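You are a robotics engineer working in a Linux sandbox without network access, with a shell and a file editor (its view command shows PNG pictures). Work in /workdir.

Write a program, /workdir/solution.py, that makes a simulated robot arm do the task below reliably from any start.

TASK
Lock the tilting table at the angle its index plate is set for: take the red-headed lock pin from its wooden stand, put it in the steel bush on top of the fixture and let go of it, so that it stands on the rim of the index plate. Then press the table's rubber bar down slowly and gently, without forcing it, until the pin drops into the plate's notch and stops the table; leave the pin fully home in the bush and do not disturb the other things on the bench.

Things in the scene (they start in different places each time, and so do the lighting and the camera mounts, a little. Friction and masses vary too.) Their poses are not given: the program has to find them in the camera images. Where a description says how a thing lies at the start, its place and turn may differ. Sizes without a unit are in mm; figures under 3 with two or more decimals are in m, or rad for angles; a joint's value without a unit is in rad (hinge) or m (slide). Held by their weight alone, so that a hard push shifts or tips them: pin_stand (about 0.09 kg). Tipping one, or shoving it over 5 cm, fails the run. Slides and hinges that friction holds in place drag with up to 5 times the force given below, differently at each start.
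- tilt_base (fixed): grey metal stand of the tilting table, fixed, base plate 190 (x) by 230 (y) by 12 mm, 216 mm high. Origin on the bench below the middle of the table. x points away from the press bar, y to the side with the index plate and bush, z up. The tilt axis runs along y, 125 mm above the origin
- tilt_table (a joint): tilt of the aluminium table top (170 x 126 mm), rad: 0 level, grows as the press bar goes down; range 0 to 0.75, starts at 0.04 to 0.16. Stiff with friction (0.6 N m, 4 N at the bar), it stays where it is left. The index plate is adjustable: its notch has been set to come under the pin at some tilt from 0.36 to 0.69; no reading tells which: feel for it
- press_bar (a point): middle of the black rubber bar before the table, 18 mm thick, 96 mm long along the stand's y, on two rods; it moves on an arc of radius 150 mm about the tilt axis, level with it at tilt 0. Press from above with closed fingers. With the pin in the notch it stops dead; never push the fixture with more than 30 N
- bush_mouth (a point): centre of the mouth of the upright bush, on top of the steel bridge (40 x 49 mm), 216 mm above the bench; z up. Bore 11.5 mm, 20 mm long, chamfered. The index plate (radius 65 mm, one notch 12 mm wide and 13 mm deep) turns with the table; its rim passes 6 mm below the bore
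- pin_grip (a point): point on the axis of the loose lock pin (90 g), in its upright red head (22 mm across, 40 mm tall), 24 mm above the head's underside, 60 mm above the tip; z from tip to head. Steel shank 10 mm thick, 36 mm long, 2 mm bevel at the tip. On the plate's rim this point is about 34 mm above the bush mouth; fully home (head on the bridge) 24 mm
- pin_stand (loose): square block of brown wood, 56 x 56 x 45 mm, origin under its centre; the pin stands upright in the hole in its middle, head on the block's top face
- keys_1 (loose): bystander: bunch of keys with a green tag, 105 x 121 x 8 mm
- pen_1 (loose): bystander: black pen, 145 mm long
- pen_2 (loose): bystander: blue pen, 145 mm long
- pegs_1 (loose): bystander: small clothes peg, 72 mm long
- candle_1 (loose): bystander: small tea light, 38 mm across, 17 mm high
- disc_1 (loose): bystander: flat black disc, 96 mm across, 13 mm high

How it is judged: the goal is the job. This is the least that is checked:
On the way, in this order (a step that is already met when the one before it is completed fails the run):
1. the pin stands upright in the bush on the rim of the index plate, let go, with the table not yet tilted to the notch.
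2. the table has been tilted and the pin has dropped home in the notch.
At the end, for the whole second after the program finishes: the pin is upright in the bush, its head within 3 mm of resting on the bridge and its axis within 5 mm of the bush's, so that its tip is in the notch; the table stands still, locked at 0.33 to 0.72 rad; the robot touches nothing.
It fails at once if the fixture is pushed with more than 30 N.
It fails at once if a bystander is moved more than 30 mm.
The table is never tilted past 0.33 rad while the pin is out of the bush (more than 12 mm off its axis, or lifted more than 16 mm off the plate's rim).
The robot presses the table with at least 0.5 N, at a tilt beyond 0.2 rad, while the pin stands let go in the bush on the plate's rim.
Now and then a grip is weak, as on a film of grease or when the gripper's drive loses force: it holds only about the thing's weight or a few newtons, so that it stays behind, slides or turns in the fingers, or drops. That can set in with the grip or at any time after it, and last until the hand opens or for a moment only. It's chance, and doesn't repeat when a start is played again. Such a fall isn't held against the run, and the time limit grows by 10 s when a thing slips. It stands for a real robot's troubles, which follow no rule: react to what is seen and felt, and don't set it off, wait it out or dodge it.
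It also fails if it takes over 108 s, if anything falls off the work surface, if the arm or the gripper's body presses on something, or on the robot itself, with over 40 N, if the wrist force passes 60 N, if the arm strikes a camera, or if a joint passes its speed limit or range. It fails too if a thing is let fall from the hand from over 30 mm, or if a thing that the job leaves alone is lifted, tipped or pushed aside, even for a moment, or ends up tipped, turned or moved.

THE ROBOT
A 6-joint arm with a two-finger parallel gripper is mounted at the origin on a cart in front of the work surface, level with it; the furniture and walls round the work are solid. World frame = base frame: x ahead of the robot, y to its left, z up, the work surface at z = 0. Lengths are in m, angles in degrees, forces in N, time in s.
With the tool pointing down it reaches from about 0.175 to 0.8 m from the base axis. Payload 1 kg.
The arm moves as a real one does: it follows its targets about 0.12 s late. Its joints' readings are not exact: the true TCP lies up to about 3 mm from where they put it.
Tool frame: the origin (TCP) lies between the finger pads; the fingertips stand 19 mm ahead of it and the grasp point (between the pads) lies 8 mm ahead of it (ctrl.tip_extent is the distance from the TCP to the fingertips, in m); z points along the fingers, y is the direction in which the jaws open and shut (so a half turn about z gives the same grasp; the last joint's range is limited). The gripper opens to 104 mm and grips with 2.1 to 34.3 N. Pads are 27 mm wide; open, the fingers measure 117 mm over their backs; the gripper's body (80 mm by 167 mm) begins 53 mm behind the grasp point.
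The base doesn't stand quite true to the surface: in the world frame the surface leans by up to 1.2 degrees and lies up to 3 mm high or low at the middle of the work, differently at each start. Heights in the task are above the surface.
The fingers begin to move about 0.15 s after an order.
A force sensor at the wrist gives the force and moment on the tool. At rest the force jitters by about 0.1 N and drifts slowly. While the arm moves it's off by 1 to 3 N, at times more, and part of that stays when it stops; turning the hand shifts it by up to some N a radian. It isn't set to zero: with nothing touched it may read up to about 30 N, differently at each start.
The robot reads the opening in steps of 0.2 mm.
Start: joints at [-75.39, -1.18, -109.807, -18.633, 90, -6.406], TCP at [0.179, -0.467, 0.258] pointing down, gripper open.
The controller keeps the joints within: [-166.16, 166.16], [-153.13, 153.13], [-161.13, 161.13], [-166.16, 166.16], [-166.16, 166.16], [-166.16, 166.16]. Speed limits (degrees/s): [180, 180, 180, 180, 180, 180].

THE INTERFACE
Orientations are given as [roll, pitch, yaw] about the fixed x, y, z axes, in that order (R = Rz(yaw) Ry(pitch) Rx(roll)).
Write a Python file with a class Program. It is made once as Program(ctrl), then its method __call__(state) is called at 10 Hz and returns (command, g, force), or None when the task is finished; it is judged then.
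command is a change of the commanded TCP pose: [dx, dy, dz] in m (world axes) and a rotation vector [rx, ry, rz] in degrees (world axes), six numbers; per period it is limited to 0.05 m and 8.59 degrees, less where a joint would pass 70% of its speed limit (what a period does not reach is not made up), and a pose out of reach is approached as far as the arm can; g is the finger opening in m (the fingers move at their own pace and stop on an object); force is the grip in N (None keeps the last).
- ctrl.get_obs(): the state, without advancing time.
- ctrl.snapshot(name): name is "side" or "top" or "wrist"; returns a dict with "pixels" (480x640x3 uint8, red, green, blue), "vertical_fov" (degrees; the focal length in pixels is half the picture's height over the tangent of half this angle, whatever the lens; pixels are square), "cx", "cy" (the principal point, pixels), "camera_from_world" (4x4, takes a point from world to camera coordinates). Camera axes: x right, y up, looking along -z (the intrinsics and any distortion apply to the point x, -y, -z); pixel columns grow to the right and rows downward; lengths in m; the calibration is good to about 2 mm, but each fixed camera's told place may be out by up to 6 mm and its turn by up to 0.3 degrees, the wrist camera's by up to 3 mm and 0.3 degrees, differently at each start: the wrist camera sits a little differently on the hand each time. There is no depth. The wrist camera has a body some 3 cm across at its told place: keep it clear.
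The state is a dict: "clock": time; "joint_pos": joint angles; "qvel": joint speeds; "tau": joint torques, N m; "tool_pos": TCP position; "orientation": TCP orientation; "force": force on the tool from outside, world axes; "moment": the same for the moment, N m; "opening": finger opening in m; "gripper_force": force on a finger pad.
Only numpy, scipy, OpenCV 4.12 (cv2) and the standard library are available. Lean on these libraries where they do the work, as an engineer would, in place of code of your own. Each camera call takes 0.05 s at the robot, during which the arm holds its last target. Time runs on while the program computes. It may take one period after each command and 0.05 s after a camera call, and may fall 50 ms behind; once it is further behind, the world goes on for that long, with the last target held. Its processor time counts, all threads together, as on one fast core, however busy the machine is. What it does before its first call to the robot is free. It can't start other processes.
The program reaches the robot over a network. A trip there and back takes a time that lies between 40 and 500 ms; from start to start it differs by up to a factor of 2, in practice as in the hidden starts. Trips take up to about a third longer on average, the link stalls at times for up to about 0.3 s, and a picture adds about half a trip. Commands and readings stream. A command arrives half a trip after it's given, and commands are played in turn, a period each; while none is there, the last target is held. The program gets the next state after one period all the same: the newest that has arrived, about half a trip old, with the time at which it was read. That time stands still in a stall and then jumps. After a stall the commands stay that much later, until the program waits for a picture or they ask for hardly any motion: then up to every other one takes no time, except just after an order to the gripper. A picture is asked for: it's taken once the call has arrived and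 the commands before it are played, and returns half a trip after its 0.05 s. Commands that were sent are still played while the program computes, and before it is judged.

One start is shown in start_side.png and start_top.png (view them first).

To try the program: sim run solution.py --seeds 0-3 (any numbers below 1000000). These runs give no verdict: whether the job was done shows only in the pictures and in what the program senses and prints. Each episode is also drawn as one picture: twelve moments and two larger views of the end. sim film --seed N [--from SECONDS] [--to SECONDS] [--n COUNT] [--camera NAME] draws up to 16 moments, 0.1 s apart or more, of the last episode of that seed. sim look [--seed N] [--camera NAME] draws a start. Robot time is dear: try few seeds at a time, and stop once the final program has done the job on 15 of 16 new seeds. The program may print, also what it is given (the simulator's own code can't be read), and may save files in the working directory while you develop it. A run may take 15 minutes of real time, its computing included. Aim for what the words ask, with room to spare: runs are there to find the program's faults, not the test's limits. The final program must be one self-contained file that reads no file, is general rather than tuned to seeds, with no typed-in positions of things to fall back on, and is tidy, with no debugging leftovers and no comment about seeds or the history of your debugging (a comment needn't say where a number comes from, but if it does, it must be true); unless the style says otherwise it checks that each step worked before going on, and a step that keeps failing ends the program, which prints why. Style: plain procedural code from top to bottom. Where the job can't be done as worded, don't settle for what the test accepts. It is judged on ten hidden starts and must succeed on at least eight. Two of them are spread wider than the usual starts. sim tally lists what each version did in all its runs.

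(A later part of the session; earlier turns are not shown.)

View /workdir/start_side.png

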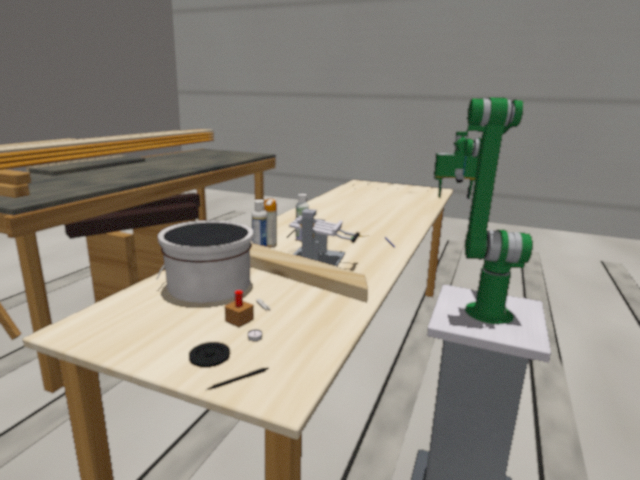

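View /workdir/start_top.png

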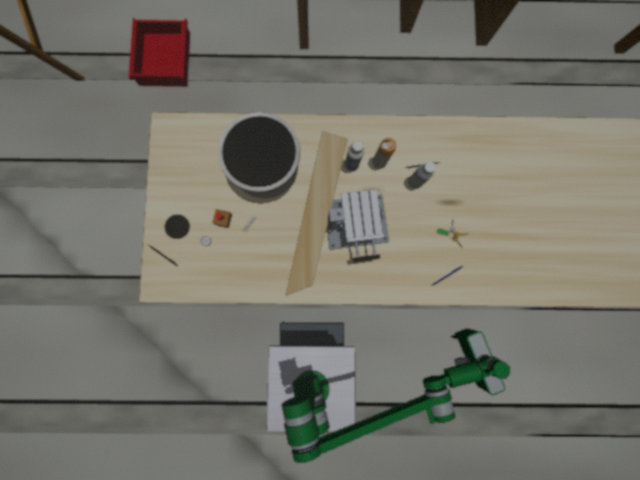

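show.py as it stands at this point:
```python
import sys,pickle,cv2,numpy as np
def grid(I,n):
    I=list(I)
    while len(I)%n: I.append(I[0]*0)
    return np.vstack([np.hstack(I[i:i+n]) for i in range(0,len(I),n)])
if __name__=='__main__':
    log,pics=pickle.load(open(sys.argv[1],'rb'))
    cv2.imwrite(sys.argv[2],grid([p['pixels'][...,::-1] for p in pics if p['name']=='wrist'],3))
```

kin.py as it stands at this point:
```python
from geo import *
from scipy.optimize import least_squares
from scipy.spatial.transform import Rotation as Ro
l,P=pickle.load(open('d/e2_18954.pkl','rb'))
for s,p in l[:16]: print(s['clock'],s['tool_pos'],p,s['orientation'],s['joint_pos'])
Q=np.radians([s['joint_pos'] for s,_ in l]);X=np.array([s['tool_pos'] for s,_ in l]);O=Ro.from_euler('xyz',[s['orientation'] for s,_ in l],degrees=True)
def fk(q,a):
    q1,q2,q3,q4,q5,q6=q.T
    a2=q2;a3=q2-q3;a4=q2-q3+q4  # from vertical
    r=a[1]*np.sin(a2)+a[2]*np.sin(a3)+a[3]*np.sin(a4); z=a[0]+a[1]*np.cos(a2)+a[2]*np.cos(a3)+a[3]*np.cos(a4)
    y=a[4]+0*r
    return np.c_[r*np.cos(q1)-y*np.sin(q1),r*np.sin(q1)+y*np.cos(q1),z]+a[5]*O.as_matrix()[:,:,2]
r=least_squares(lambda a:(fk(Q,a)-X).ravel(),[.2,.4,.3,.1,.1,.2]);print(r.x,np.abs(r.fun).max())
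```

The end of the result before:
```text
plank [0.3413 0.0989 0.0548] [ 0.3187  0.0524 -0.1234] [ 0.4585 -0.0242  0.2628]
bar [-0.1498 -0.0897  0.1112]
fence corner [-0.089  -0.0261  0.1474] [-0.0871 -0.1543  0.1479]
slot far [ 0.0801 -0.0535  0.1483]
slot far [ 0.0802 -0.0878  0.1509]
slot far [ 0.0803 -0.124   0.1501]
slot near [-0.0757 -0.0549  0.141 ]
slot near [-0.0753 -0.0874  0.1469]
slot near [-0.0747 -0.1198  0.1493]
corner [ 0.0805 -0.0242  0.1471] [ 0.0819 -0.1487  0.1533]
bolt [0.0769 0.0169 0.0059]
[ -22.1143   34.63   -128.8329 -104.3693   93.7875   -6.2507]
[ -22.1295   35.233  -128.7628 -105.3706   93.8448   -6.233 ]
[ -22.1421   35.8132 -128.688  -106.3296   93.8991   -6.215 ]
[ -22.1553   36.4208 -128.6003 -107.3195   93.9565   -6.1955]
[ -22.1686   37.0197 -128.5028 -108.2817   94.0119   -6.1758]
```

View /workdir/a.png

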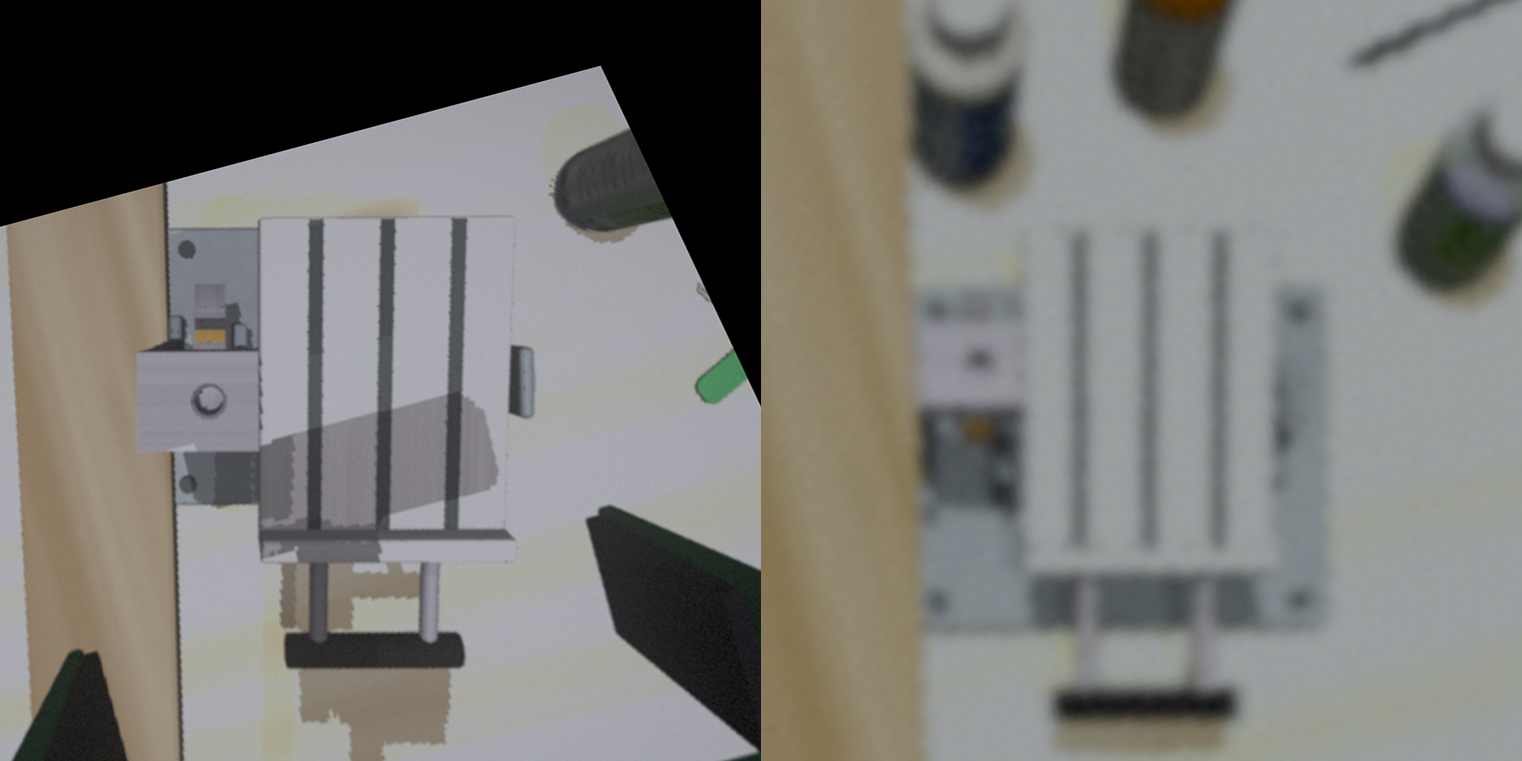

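```bash
cd /workdir; cat > solution.py <<'E'
"""Lock the tilting table: put the lock pin in the bush, then press the bar until the pin drops.

The job is written top to bottom in lock_table(). Functions that move the arm are generators that
yield one command per period. Lengths are in m, angles in rad, forces in N.
"""
from types import SimpleNamespace

import cv2
import numpy as np
from scipy.optimize import least_squares
from scipy.spatial.transform import Rotation

PERIOD = 0.1
UP = np.array([0.0, 0.0, 1.0])

# Hand
GRASP_AHEAD = 0.008          # grasp point ahead of the TCP
GRIP_FORCE = 30.0
OPEN_WIDE, OPEN_FOR_PIN = 0.100, 0.050
TRAVEL_HEIGHT = 0.33         # TCP height at which the pin clears everything on the bench

# Pin, measured along its axis from the grip point
HEAD_RADIUS, HEAD_TOP, HEAD_UNDERSIDE, PIN_TIP = 0.0108, 0.016, -0.024, -0.060
GRIP_IN_STAND = 0.069                      # grip point above the bench
GRIP_ON_RIM, GRIP_HOME = 0.034, 0.024      # grip point above the bush mouth

# Fixture, in its own frame
BUSH_Y, BUSH_HEIGHT, AXIS_HEIGHT, TABLE_HEIGHT = 0.089, 0.216, 0.125, 0.140
BAR_ARC, BAR_RADIUS = 0.150, 0.009

# Pressing
PRESS_LEAN = 0.35            # the hand leans to suit the middle of the bar's arc
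SLOW_FROM, TILT_LIMIT = 0.29, 0.74
FORCE_LIMIT = 25.0


class Failure(Exception):
    """A step that could not be done; the text says why."""


# ---------------------------------------------------------------- geometry

def about_z(yaw):
    return Rotation.from_euler("z", yaw)


def hand_turn(yaw, lean):
    """Fingers down and camera towards `yaw`; a positive lean swings the fingertips that way too."""
    return Rotation.from_euler("xyz", [np.pi, -lean, yaw])


def bearing(point):
    return np.arctan2(point[1], point[0])


def focal(picture):
    return picture["pixels"].shape[0] / 2 / np.tan(np.radians(picture["vertical_fov"]) / 2)


def camera_place(picture):
    return np.linalg.inv(picture["camera_from_world"])[:3, 3]


def project(picture, points):
    """Pixel (column, row) of world points."""
    pose = picture["camera_from_world"]
    p = points @ pose[:3, :3].T + pose[:3, 3]
    return [picture["cx"], picture["cy"]] + focal(picture) * p[..., :2] / p[..., 2:] * [-1, 1]


def on_level(picture, pixel, height):
    """World point at the given height that is seen at a pixel."""
    ray = np.array([pixel[0] - picture["cx"], picture["cy"] - pixel[1], -focal(picture)])
    ray = picture["camera_from_world"][:3, :3].T @ ray
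    eye = camera_place(picture)
    return eye + ray * (height - eye[2]) / ray[2]


def plan_view(picture, centre, yaw, reach, step):
    """The level plane through `centre`, resampled: columns run along `yaw`, rows to its left."""
    half = round(reach / step)
    corners = np.float32([[-1, -1], [1, -1], [1, 1], [-1, 1]]) * half
    world = centre + about_z(yaw).apply(np.c_[corners * step, np.zeros(4)])
    warp = cv2.getPerspectiveTransform(np.float32(project(picture, world)), corners + half)
    return cv2.warpPerspective(picture["pixels"], warp, (2 * half + 1,) * 2, borderMode=cv2.BORDER_REPLICATE)


# ---------------------------------------------------------------- seeing the fixture

def edge_field(image, faint):
    """Edge direction as a doubled angle, so that which side is brighter doesn't matter.

    Its size saturates for slopes above `faint`, which evens out light and shadow.
    """
    smooth = cv2.GaussianBlur(np.float32(image), (0, 0), 1.0)
    gx, gy = (cv2.Sobel(smooth, cv2.CV_32F, *order, scale=1 / 8) for order in ((1, 0), (0, 1)))
    return np.dstack([gx * gx - gy * gy, 2 * gx * gy]) / (gx * gx + gy * gy + faint ** 2)[..., None]


def draw_plan(boxes, discs, reach, step):
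    """Plan drawing of boxes (x0, x1, y0, y1, shade) and of discs (radius, shade) at the origin."""
    fine = 5
    side = 2 * round(reach / step) + 1
    ticks = (np.arange(side * fine) - (side * fine - 1) / 2) * step / fine
    x, y = np.meshgrid(ticks, ticks)
    drawing = np.zeros(x.shape, np.float32)
    for x0, x1, y0, y1, shade in boxes:
        drawing[(x > x0) & (x < x1) & (y > y0) & (y < y1)] = shade
    for radius, shade in discs:
        drawing[np.hypot(x, y) < radius] = shade
    return cv2.resize(drawing, (side, side), interpolation=cv2.INTER_AREA)


TABLE_STEP, BRIDGE_STEP = 0.004, 0.0004
TABLE_PLAN = edge_field(draw_plan(
    [(-0.075, 0.083, y - 0.0035, y + 0.0035, 60) for y in (-0.035, 0.0, 0.035)]      # slots
    + [(-0.161, -0.143, -0.047, 0.047, 100)], [], 0.172, TABLE_STEP), 8.0)           # bar
BRIDGE_PLAN = edge_field(draw_plan(
    [(-0.020, 0.020, -0.020, 0.029, 60)], [(0.0071, 110), (0.00575, 160)], 0.032, BRIDGE_STEP), 12.0)


def match_plan(picture, plan, step, centre, search, yaws, faint):
    """Best (score, place, yaw) of a plan on the level plane through `centre`."""
    half = plan.shape[0] // 2
    best = (-np.inf, centre, 0.0)
    for yaw in yaws:
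        view = cv2.cvtColor(plan_view(picture, centre, yaw, half * step + search, step), cv2.COLOR_RGB2GRAY)
        scores = cv2.matchTemplate(edge_field(view, faint), plan, cv2.TM_CCORR)
        _, score, _, (col, row) = cv2.minMaxLoc(scores)
        score /= np.linalg.norm(plan, axis=2).sum()
        if score > best[0]:
            peak = cv2.resize(cv2.getRectSubPix(scores, (5, 5), (col, row)), (45, 45), interpolation=cv2.INTER_CUBIC)
            shift = np.array([col, row]) + (np.array(cv2.minMaxLoc(peak)[3]) - 22) / 9 - scores.shape[0] // 2
            best = (score, centre + about_z(yaw).apply(np.r_[shift * step, 0.0]), yaw)
    return best


def spot_fixture(picture):
    """Rough bush mouth and fixture yaw from the top camera, searched for over the arm's reach."""
    middle = np.array([0.55, 0.0, TABLE_HEIGHT])
    _, place, yaw = match_plan(picture, TABLE_PLAN, TABLE_STEP, middle, 0.55, np.radians(np.arange(-60, 61, 4)), 3.0)
    score, place, yaw = match_plan(picture, TABLE_PLAN, TABLE_STEP, place, 0.02, yaw + np.radians(np.arange(-4, 5)), 3.0)
    if score < 0.25:
        raise Failure("the top camera doesn't show the tilting table")
    return place + about_z(yaw).apply([0.0, BUSH_Y, BUSH_HEIGHT - TABLE_HEIGHT]), yaw


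def match_bush(picture, mouth, yaws, search):
    """Bush mouth (at the height of the guess) and fixture yaw in a wrist picture, or None."""
    score, place, yaw = match_plan(picture, BRIDGE_PLAN, BRIDGE_STEP, mouth, search, yaws, 1.0)
    return (place, yaw) if score > 0.35 else None


# ---------------------------------------------------------------- seeing the pin

def redness(pixels):
    """Large on the pin's head; near zero or less on grey, wood, orange and blue."""
    r, g, b = cv2.split(cv2.GaussianBlur(np.float32(pixels), (0, 0), 0.7))
    return np.minimum(r - g, r - 2 * g + b)


def spot_pin(picture, height):
    """Rough place of the red head within the arm's reach in the top camera, or None."""
    red = cv2.GaussianBlur(redness(picture["pixels"]), (0, 0), 1.2)
    angles = np.radians(np.arange(-80, 81, 5))
    reach = project(picture, np.c_[0.85 * np.cos(angles), 0.85 * np.sin(angles), np.full(len(angles), height)])
    within = cv2.fillPoly(np.zeros(red.shape, np.uint8), [np.int32(reach)], 1)
    _, peak, _, pixel = cv2.minMaxLoc(red, within)
    return on_level(picture, pixel, height) if peak > 15 else None


def head_outline(picture, guess):
    """Convex outline of the red patch nearest to where `guess` is seen in a wrist picture, or None."""
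    red = redness(picture["pixels"])
    mask = np.uint8(red > np.maximum(12, 0.3 * picture["pixels"][..., 0]))
    mask = cv2.morphologyEx(mask, cv2.MORPH_OPEN, np.ones((3, 3)))
    mask = cv2.morphologyEx(mask, cv2.MORPH_CLOSE, np.ones((7, 7)))
    width = 2 * HEAD_RADIUS * focal(picture) / np.linalg.norm(guess - camera_place(picture))
    patches = [c[:, 0] for c in cv2.findContours(mask, cv2.RETR_EXTERNAL, cv2.CHAIN_APPROX_NONE)[0]
               if 0.4 < cv2.contourArea(c) / width ** 2 < 4]
    if not patches:
        return None
    nearest = min(patches, key=lambda c: np.linalg.norm(c.mean(axis=0) - project(picture, guess)))
    return np.float64(cv2.convexHull(nearest)[:, 0])


CIRCLE = np.array([[np.cos(a), np.sin(a)] for a in np.radians(np.arange(0, 360, 10))])


def outline_misfit(picture, outline, grip, axis):
    """Pixels by which a head at this pose sticks out beyond the outline, in every direction."""
    across = np.linalg.svd(axis[None])[2][1:]
    ring = grip + HEAD_RADIUS * CIRCLE @ across
    rims = project(picture, np.r_[ring + HEAD_TOP * axis, ring + HEAD_UNDERSIDE * axis])
    return (rims @ CIRCLE.T).max(axis=0) - (outline @ CIRCLE.T).max(axis=0) - 0.5


def fit_head(pictures, pose_of, start, spread):
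    """Fit the pin's pose to its red outlines: (parameters, mean misfit in pixels), or (None, inf).

    pose_of(parameters) gives (grip point, axis); `spread` says how far each parameter may be off.
    """
    start, spread = np.array(start), np.array(spread)
    outlines = [head_outline(picture, pose_of(start)[0]) for picture in pictures]
    if any(outline is None for outline in outlines):
        return None, np.inf

    def misfit(x):
        pose = pose_of(start + x * spread)
        return np.concatenate([outline_misfit(p, o, *pose) for p, o in zip(pictures, outlines)] + [x])

    fit = least_squares(misfit, np.zeros(len(start)), loss="soft_l1", diff_step=1e-4, max_nfev=40)
    return start + fit.x * spread, np.abs(fit.fun[:-len(start)]).mean()
E
cat > tv.py <<'E'
import time,pickle,cv2,numpy as np,solution as S
from show import grid
np.set_printoptions(precision=4,suppress=True,linewidth=200)
l,A=pickle.load(open('d/e1_18954.pkl','rb'))
out=[]
for s in range(36):
    p=dict(A[0]);p['pixels']=cv2.imread(f'tops/{s}.png')[...,::-1].copy()
    t=time.process_time();b,y=S.spot_fixture(p);t=time.process_time()-t
    c=b-S.about_z(y).apply([0,.089,.076]);sc=S.match_plan(p,S.TABLE_PLAN,.004,c,.02,[y],3.)[0]
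    sc2=S.match_plan(p,S.TABLE_PLAN,.004,np.array([.6,.35,.14]),.3,np.radians(np.arange(-60,61,8)),3.)[0]
    pin=S.spot_pin(p,.08); red=cv2.GaussianBlur(S.redness(p['pixels']),(0,0),1.2);u=S.project(p,pin).round().astype(int);pk=red[u[1],u[0]];red[u[1]-9:u[1]+9,u[0]-9:u[0]+9]=0
    print(s,b,round(np.degrees(y)),'%.2f %.2f t%.2f'%(sc,sc2,t),pin,pk,red[110:320].max())
    v=S.plan_view(p,b,y,0.12,0.0012);cv2.circle(v,(100,100),8,(255,0,0));out.append(v[...,::-1])
cv2.imwrite('a.png',grid(out,9))
l,B=pickle.load(open('d/e2_18954.pkl','rb'))
l,C=pickle.load(open('d/e3_18954.pkl','rb'));C2=[c for c in C if c['name']=='side'];C=[c for c in C if c['name']=='wrist']
for p in B[:3]+C[4:6]:
    t=time.process_time();print(S.match_plan(p,S.BRIDGE_PLAN,.0004,np.array([.69,-.09,.216]),.025,np.radians(np.arange(-20,-9.,1)),1.),time.process_time()-t)
from scipy.spatial.transform import Rotation as Ro
for p in C[1:9]:
    R=Ro.from_euler('xyz',p['st']['orientation'],degrees=True);T=p['st']['tool_pos']
    for sp in [1e-4,.02,1]:
        t=time.process_time();x,e=S.fit_head([p],lambda x:(T+R.apply(x[:3]),R.apply([np.sin(x[3]),0,-np.cos(x[3])])),[0,0,.008,0],[.02,.02,.02,sp]);print(x*[1e3,1e3,1e3,57.3],round(e,2),round(time.process_time()-t,3),end=' | ')
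    print()
for p,g in [(C[0],[.56,.28,.07]),(C[8],[.68,-.097,.25]),(C[11],[.68,-.097,.25])]: print(S.fit_head([p],lambda x:(x,S.UP),g,[.03]*3))
u=S.project(C2[0],np.array([.6815,-.0975,.245])).astype(int)
cv2.imwrite('b.png',np.hstack([cv2.resize(p['pixels'][u[1]-30:u[1]+30,u[0]-30:u[0]+30,::-1],None,fx=8,fy=8,interpolation=0) for p in C2]))
E
OMP_NUM_THREADS=1 python3 tv.py
```

View /workdir/a.png

View /workdir/b.png

```text
0 [ 0.6794 -0.1903  0.216 ] -20 0.83 0.35 t0.31 [0.4882 0.3598 0.08  ] 90.44524 3.1643193
1 [ 0.6321 -0.0484  0.216 ] 14 0.83 0.39 t0.30 [0.5694 0.3093 0.08  ] 99.672295 2.3769681
2 [ 0.6535 -0.1928  0.216 ] -15 0.77 0.36 t0.32 [0.509  0.3383 0.08  ] 82.048355 3.827327
3 [ 0.6822 -0.1555  0.216 ] 1 0.84 0.35 t0.32 [0.5768 0.3128 0.08  ] 91.11019 3.5565794
4 [ 0.6726 -0.0956  0.216 ] -15 0.85 0.39 t0.33 [0.5576 0.2807 0.08  ] 84.820526 1.2148427
5 [ 0.6701 -0.067   0.216 ] -9 0.82 0.33 t0.33 [0.5699 0.2086 0.08  ] 82.513824 3.7083309
6 [ 0.6428 -0.1368  0.216 ] -9 0.80 0.40 t0.33 [0.6409 0.2617 0.08  ] 66.28989 3.7815855
7 [ 0.6753 -0.042   0.216 ] -11 0.84 0.33 t0.33 [0.4212 0.4875 0.08  ] 84.711784 1.160602
8 [ 0.6066 -0.0418  0.216 ] 8 0.86 0.36 t0.35 [0.5504 0.3954 0.08  ] 84.277336 1.0645311
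9 [ 0.6538 -0.1437  0.216 ] 5 0.81 0.37 t0.34 [0.4773 0.4666 0.08  ] 89.650505 1.1936108
10 [ 0.7127 -0.1422  0.216 ] -13 0.82 0.30 t0.33 [0.453  0.3742 0.08  ] 67.73438 5.402772
11 [ 0.5651 -0.2296  0.216 ] -19 0.74 0.36 t0.33 [0.3856 0.3673 0.08  ] 82.80032 3.93506
12 [ 0.6323 -0.0508  0.216 ] -15 0.84 0.34 t0.34 [0.4355 0.3813 0.08  ] 91.984276 1.2249966
13 [ 0.6974 -0.0754  0.216 ] -10 0.82 0.32 t0.33 [0.5951 0.201  0.08  ] 74.109886 1.8835192
14 [ 0.6314 -0.1212  0.216 ] 11 0.84 0.33 t0.34 [0.4405 0.4274 0.08  ] 113.11295 5.7781796
15 [ 0.6755 -0.0807  0.216 ] -17 0.81 0.33 t0.32 [0.4767 0.2244 0.08  ] 70.66987 3.7451773
16 [ 0.6573 -0.1177  0.216 ] -8 0.83 0.37 t0.32 [0.5278 0.2523 0.08  ] 91.54981 0.318603
17 [ 0.6081 -0.1853  0.216 ] -7 0.79 0.37 t0.32 [0.467 0.367 0.08 ] 64.045494 0.29918474
18 [ 0.651  -0.0913  0.216 ] -16 0.85 0.35 t0.32 [0.4528 0.3671 0.08  ] 78.70347 3.5697756
19 [ 0.6517 -0.0531  0.216 ] -16 0.85 0.30 t0.33 [0.5255 0.4062 0.08  ] 56.841442 3.6721735
20 [ 0.6222 -0.0923  0.216 ] -1 0.82 0.37 t0.33 [0.5409 0.3238 0.08  ] 88.21425 3.7803934
21 [ 0.6596 -0.0855  0.216 ] -18 0.79 0.35 t0.32 [0.5269 0.2237 0.08  ] 63.172703 0.3012653
22 [ 0.6209 -0.1439  0.216 ] 1 0.84 0.35 t0.32 [0.5746 0.2445 0.08  ] 88.846275 4.137502
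23 [ 0.6762 -0.0768  0.216 ] -17 0.70 0.37 t0.32 [0.506  0.3562 0.08  ] 77.552216 3.7680645
24 [ 0.6344 -0.1283  0.216 ] -3 0.80 0.39 t0.33 [0.4897 0.1849 0.08  ] 82.26393 1.9003112
25 [ 0.6266 -0.2342  0.216 ] -8 0.79 0.29 t0.34 [0.5211 0.3812 0.08  ] 69.87798 3.5391254
26 [ 0.5675 -0.2179  0.216 ] 4 0.78 0.36 t0.34 [0.4508 0.3067 0.08  ] 81.05486 0.78553843
27 [ 0.7026 -0.1564  0.216 ] -10 0.77 0.34 t0.33 [0.4774 0.2458 0.08  ] 97.042786 1.2663141
28 [ 0.6926 -0.0454  0.216 ] -17 0.83 0.38 t0.33 [0.4746 0.4915 0.08  ] 99.31428 1.4760675
29 [ 0.5191 -0.2128  0.216 ] -11 0.85 0.31 t0.33 [0.4649 0.1925 0.08  ] 93.375565 4.8342566
30 [ 0.6204 -0.1172  0.216 ] -1 0.82 0.28 t0.34 [0.4388 0.3742 0.08  ] 72.55364 5.0298767
31 [ 0.6084 -0.1653  0.216 ] -4 0.79 0.36 t0.33 [0.5187 0.3061 0.08  ] 87.84051 0.40924346
32 [ 0.6159 -0.085   0.216 ] -9 0.82 0.33 t0.33 [0.5404 0.3059 0.08  ] 82.77785 2.1089556
33 [ 0.6228 -0.1094  0.216 ] -11 0.83 0.30 t0.31 [0.5967 0.3666 0.08  ] 96.79063 3.801488
34 [ 0.6054 -0.0593  0.216 ] 4 0.81 0.35 t0.33 [0.4815 0.3741 0.08  ] 63.539913 2.4760883
35 [ 0.5982 -0.1069  0.216 ] 12 0.81 0.34 t0.32 [0.5039 0.2919 0.08  ] 55.980125 0.0
(np.float32(0.7709717), array([ 0.6804, -0.0971,  0.216 ]), np.float64(-0.2617993877991494)) 0.07085174799999905
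(np.float32(0.8380169), array([ 0.6805, -0.0972,  0.216 ]), np.float64(-0.2617993877991494)) 0.0719734479999996
(np.float32(0.7600026), array([ 0.6805, -0.0969,  0.216 ]), np.float64(-0.2617993877991494)) 0.06600729500000035
(np.float32(0.74019474), array([ 0.6806, -0.0974,  0.216 ]), np.float64(-0.24434609527920614)) 0.06748857600000058
(np.float32(0.61634415), array([ 0.6806, -0.0974,  0.216 ]), np.float64(-0.24434609527920614)) 0.06689774600000042
[-3.3828  1.3829 12.9309  0.0001] 0.45 0.014 | [-2.01    1.1788 10.7536  1.5506] 0.37 0.014 | [-1.3518  1.0806  9.7079  2.3014] 0.36 0.012 | 
[-3.1105  0.8962 12.3991  0.0001] 0.62 0.01 | [-1.1401  0.6261  9.2696  2.2212] 0.49 0.012 | [-0.4651  0.5296  8.1939  2.9818] 0.45 0.012 | 
[-3.1328  0.8906 12.5036  0.0001] 0.66 0.011 | [-1.4125  0.6473  9.7732  1.9343] 0.54 0.013 | [-0.771   0.5544  8.752   2.6572] 0.5 0.012 | 
[-3.7331  1.0304 13.3326  0.0001] 0.86 0.011 | [-1.3787  0.6756  9.5755  2.6394] 0.7 0.013 | [-0.6606  0.5669  8.4217  3.4578] 0.67 0.012 | 
[-3.1456  0.9107 12.3921  0.0001] 0.67 0.01 | [-1.3234  0.6566  9.4939  2.0478] 0.56 0.012 | [-0.6353  0.5581  8.3946  2.8259] 0.53 0.012 | 
[-4.5297  1.0559 14.2503  0.0001] 0.83 0.012 | [-0.889   0.5691  8.4458  4.0063] 0.45 0.013 | [-0.3271  0.4838  7.5455  4.6349] 0.44 0.011 | 
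[-4.4688 -0.1173  5.452  -0.    ] 0.57 0.011 | [-4.88   -0.0624  6.0552 -0.4992] 0.56 0.012 | [-5.3243 -0.002   6.7068 -1.036 ] 0.55 0.013 | 
[-5.8863  1.7226 89.697   0.0001] 0.59 0.016 | [-2.1086  1.186  80.3021  3.3779] 0.32 0.016 | [11.297  -1.4427 42.496  21.2308] 2.69 0.021 | 
(array([0.5595, 0.2797, 0.0609]), np.float64(0.6135172037060175))
(array([ 0.6767, -0.0983,  0.2364]), np.float64(0.5868560530779522))
(array([ 0.6747, -0.0988,  0.2194]), np.float64(0.9955591141460486))
```

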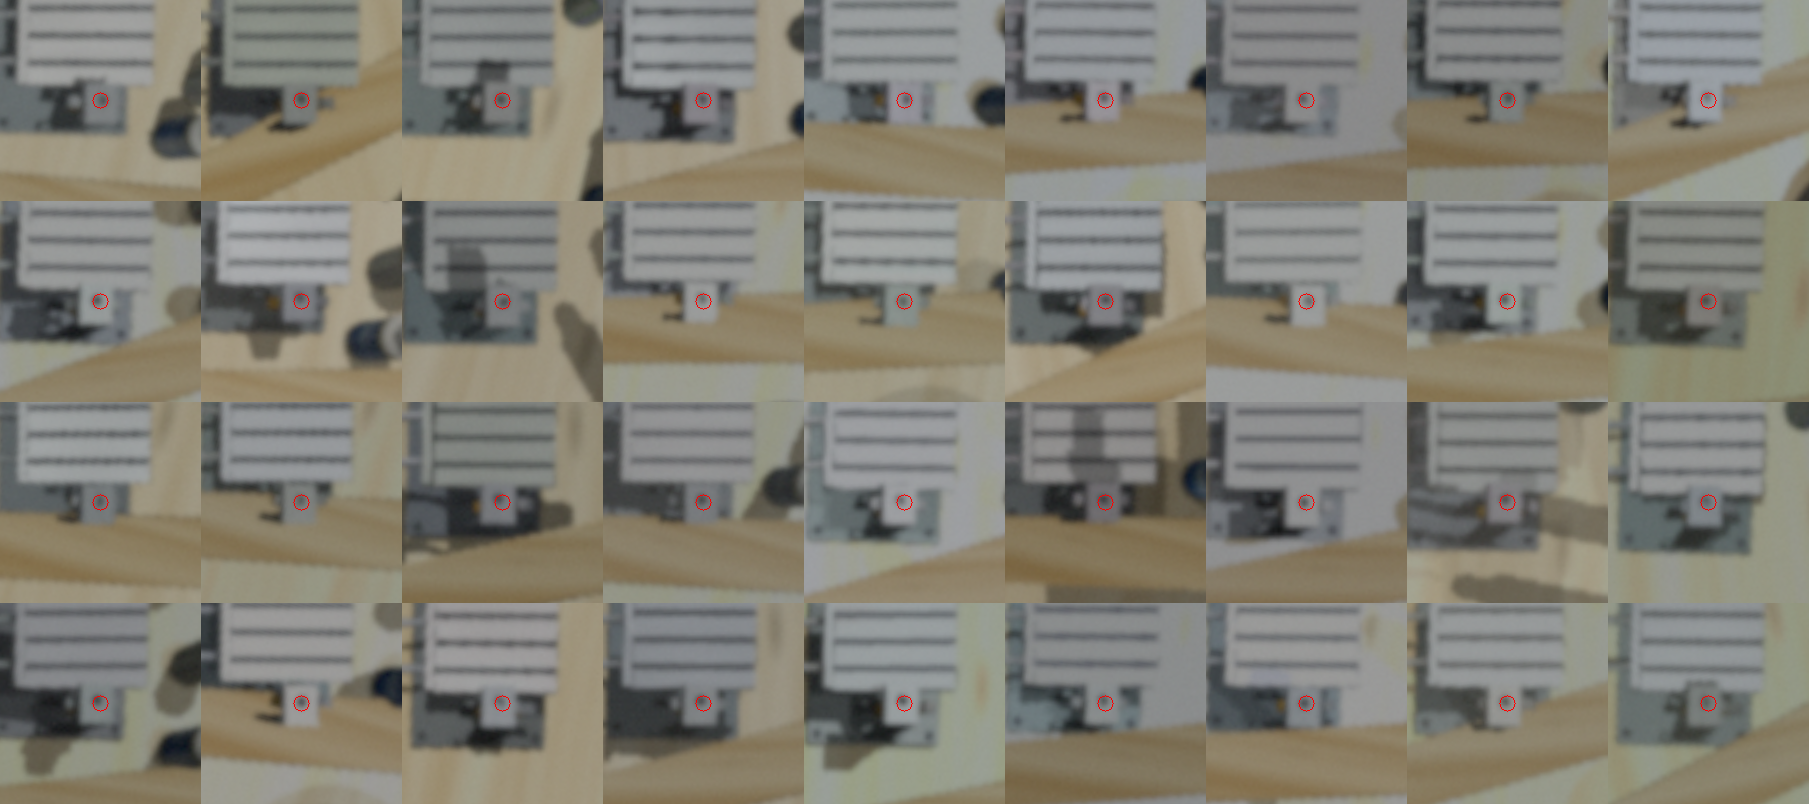

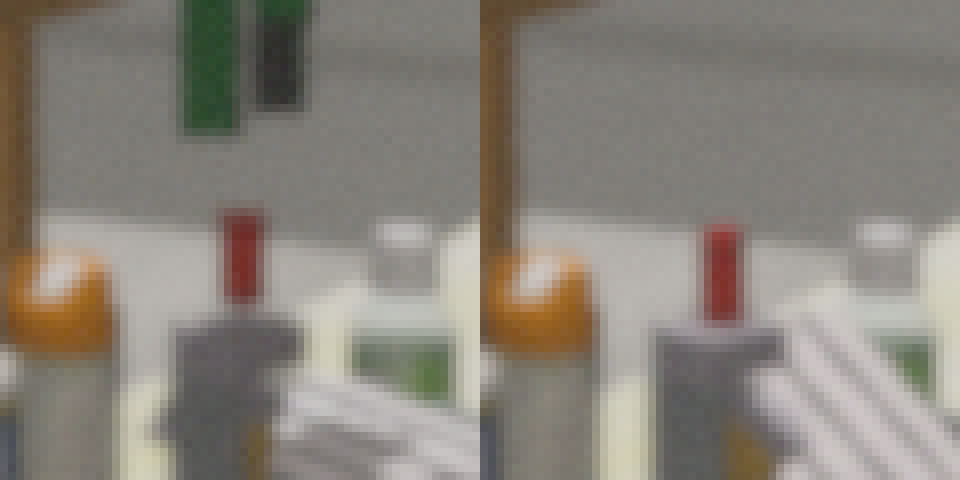

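```bash
cd /workdir; python3 - <<'E'
s=open('solution.py').read()
a=s.index('def head_outline');b=s.index('CIRCLE =')
s=s[:a]+'''def head_outline(picture, guess):
    """Convex outline of the red patch nearest to where `guess` is seen in a wrist picture, or None."""
    red = redness(picture["pixels"])
    mask = np.uint8(red > np.maximum(12, 0.3 * picture["pixels"][..., 0]))
    mask = cv2.morphologyEx(mask, cv2.MORPH_OPEN, np.ones((3, 3)))
    mask = cv2.morphologyEx(mask, cv2.MORPH_CLOSE, np.ones((7, 7)))
    width = 2 * HEAD_RADIUS * focal(picture) / np.linalg.norm(guess - camera_place(picture))
    patches = [c[:, 0] for c in cv2.findContours(mask, cv2.RETR_EXTERNAL, cv2.CHAIN_APPROX_NONE)[0]
               if 0.4 < cv2.contourArea(c) / width ** 2 < 4]
    if not patches:
        return None
    nearest = min(patches, key=lambda c: np.linalg.norm(c.mean(axis=0) - project(picture, guess)))

    # Move each point of the outline to where the colour is half way between head and background.
    hull = cv2.fillConvexPoly(np.zeros_like(mask), cv2.convexHull(nearest), 1)
    points = np.float32(cv2.findContours(hull, cv2.RETR_EXTERNAL, cv2.CHAIN_APPROX_NONE)[0][0][:, 0])
    along = np.roll(points, -4, axis=0) - np.roll(points, 4, axis=0)
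    outward = along[:, ::-1] * [-1, 1] / np.linalg.norm(along, axis=1, keepdims=True)
    offsets = np.arange(-2.0, 3.6, 0.5)
    probes = np.float32(points[:, None] + outward[:, None] * offsets[:, None])
    colours = cv2.remap(np.float32(picture["pixels"]), probes, None, cv2.INTER_LINEAR)
    change = colours[:, :1] - colours[:, -1:]
    share = ((colours - colours[:, -1:]) * change).sum(axis=2) / ((change ** 2).sum(axis=2) + 1e-6)
    edge = offsets[0] - 0.25 + 0.5 * np.clip(share, 0, 1).sum(axis=1)
    return gaussian_filter1d(points + outward * edge[:, None], 1.5, axis=0, mode="wrap")


'''+s[b:]
s=s.replace(".max(axis=0) - 0.5",".max(axis=0)").replace("from scipy.optimize","from scipy.ndimage import gaussian_filter1d\nfrom scipy.optimize").replace(", diff_step=1e-4","")
open('solution.py','w').write(s)
t=open('tv.py').read()
t=t[:t.index('out=[]')]+t[t.index("l,B="):]+'''
I=[]
for p in C[:9]+C[11:]:
    o=S.head_outline(p,p['st']['tool_pos']-[0,0,.02]);c=o.mean(0).astype(int);v=cv2.resize(p['pixels'][c[1]-70:c[1]+70,c[0]-50:c[0]+50,::-1],None,fx=4,fy=4,interpolation=cv2.INTER_CUBIC)
    v=cv2.convertScaleAbs(v,alpha=1.6)
    for q in (o-c+[50,70]+.5)*4-.5: cv2.circle(v,tuple(q.round().astype(int)),1,(0,255,255))
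    I.append(v)
cv2.imwrite('a.png',grid(I,5))
'''
open('tv.py','w').write(t)
E
python3 tv.py
```

View /workdir/a.png

```text
(np.float32(0.7709717), array([ 0.6804, -0.0971,  0.216 ]), np.float64(-0.2617993877991494)) 0.06872375600000014
(np.float32(0.8380169), array([ 0.6805, -0.0972,  0.216 ]), np.float64(-0.2617993877991494)) 0.06719483599999987
(np.float32(0.7600026), array([ 0.6805, -0.0969,  0.216 ]), np.float64(-0.2617993877991494)) 0.06661209600000007
(np.float32(0.74019474), array([ 0.6806, -0.0974,  0.216 ]), np.float64(-0.24434609527920614)) 0.06707103599999997
(np.float32(0.61634415), array([ 0.6806, -0.0974,  0.216 ]), np.float64(-0.24434609527920614)) 0.06776743600000001
[-3.383   1.2797 12.867   0.0001] 0.56 0.017 | [-1.5474  0.9896  9.9504  2.0597] 0.47 0.016 | [-0.7778  0.871   8.7219  2.9239] 0.47 0.013 | 
[-3.6113  0.8679 13.1524  0.    ] 0.44 0.013 | [-2.8296  0.7613 11.913   0.9037] 0.41 0.014 | [-2.3232  0.6911 11.1086  1.4886] 0.41 0.014 | 
[-3.4549  0.8616 13.0161  0.    ] 0.44 0.013 | [-2.7746  0.7661 11.9379  0.7892] 0.42 0.014 | [-2.3092  0.6999 11.1985  1.329 ] 0.42 0.014 | 
[-3.433   0.8659 12.9341  0.    ] 0.43 0.012 | [-2.7958  0.7738 11.9253  0.738 ] 0.42 0.014 | [-2.3567  0.7095 11.2284  1.2458] 0.43 0.014 | 
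[-3.3313  0.8572 12.7964  0.    ] 0.39 0.013 | [-2.7495  0.7816 11.8761  0.6766] 0.38 0.014 | [-2.3018  0.7229 11.1662  1.1941] 0.38 0.013 | 
[-4.8444  1.0655 14.9337  0.0001] 0.59 0.016 | [-2.5972  0.7465 11.3629  2.5263] 0.37 0.014 | [-1.9693  0.6543 10.3617  3.2296] 0.37 0.014 | 
[-4.1831 -0.1909  5.0221 -0.    ] 0.56 0.012 | [-4.3095 -0.175   5.2068 -0.151 ] 0.56 0.013 | [-4.466  -0.1544  5.4364 -0.3373] 0.56 0.014 | 
[-4.2557  1.4384 86.3556  0.0001] 0.66 0.018 | [ 0.8586  0.7303 73.5685  4.5327] 0.24 0.018 | [12.3291 -1.625  40.4876 21.1792] 2.66 0.023 | 
(array([0.5611, 0.2801, 0.0646]), np.float64(0.49500354145606906))
(array([ 0.6784, -0.098 ,  0.2397]), np.float64(0.6591177197970884))
(array([ 0.6756, -0.0988,  0.2207]), np.float64(1.1057010707895063))
```

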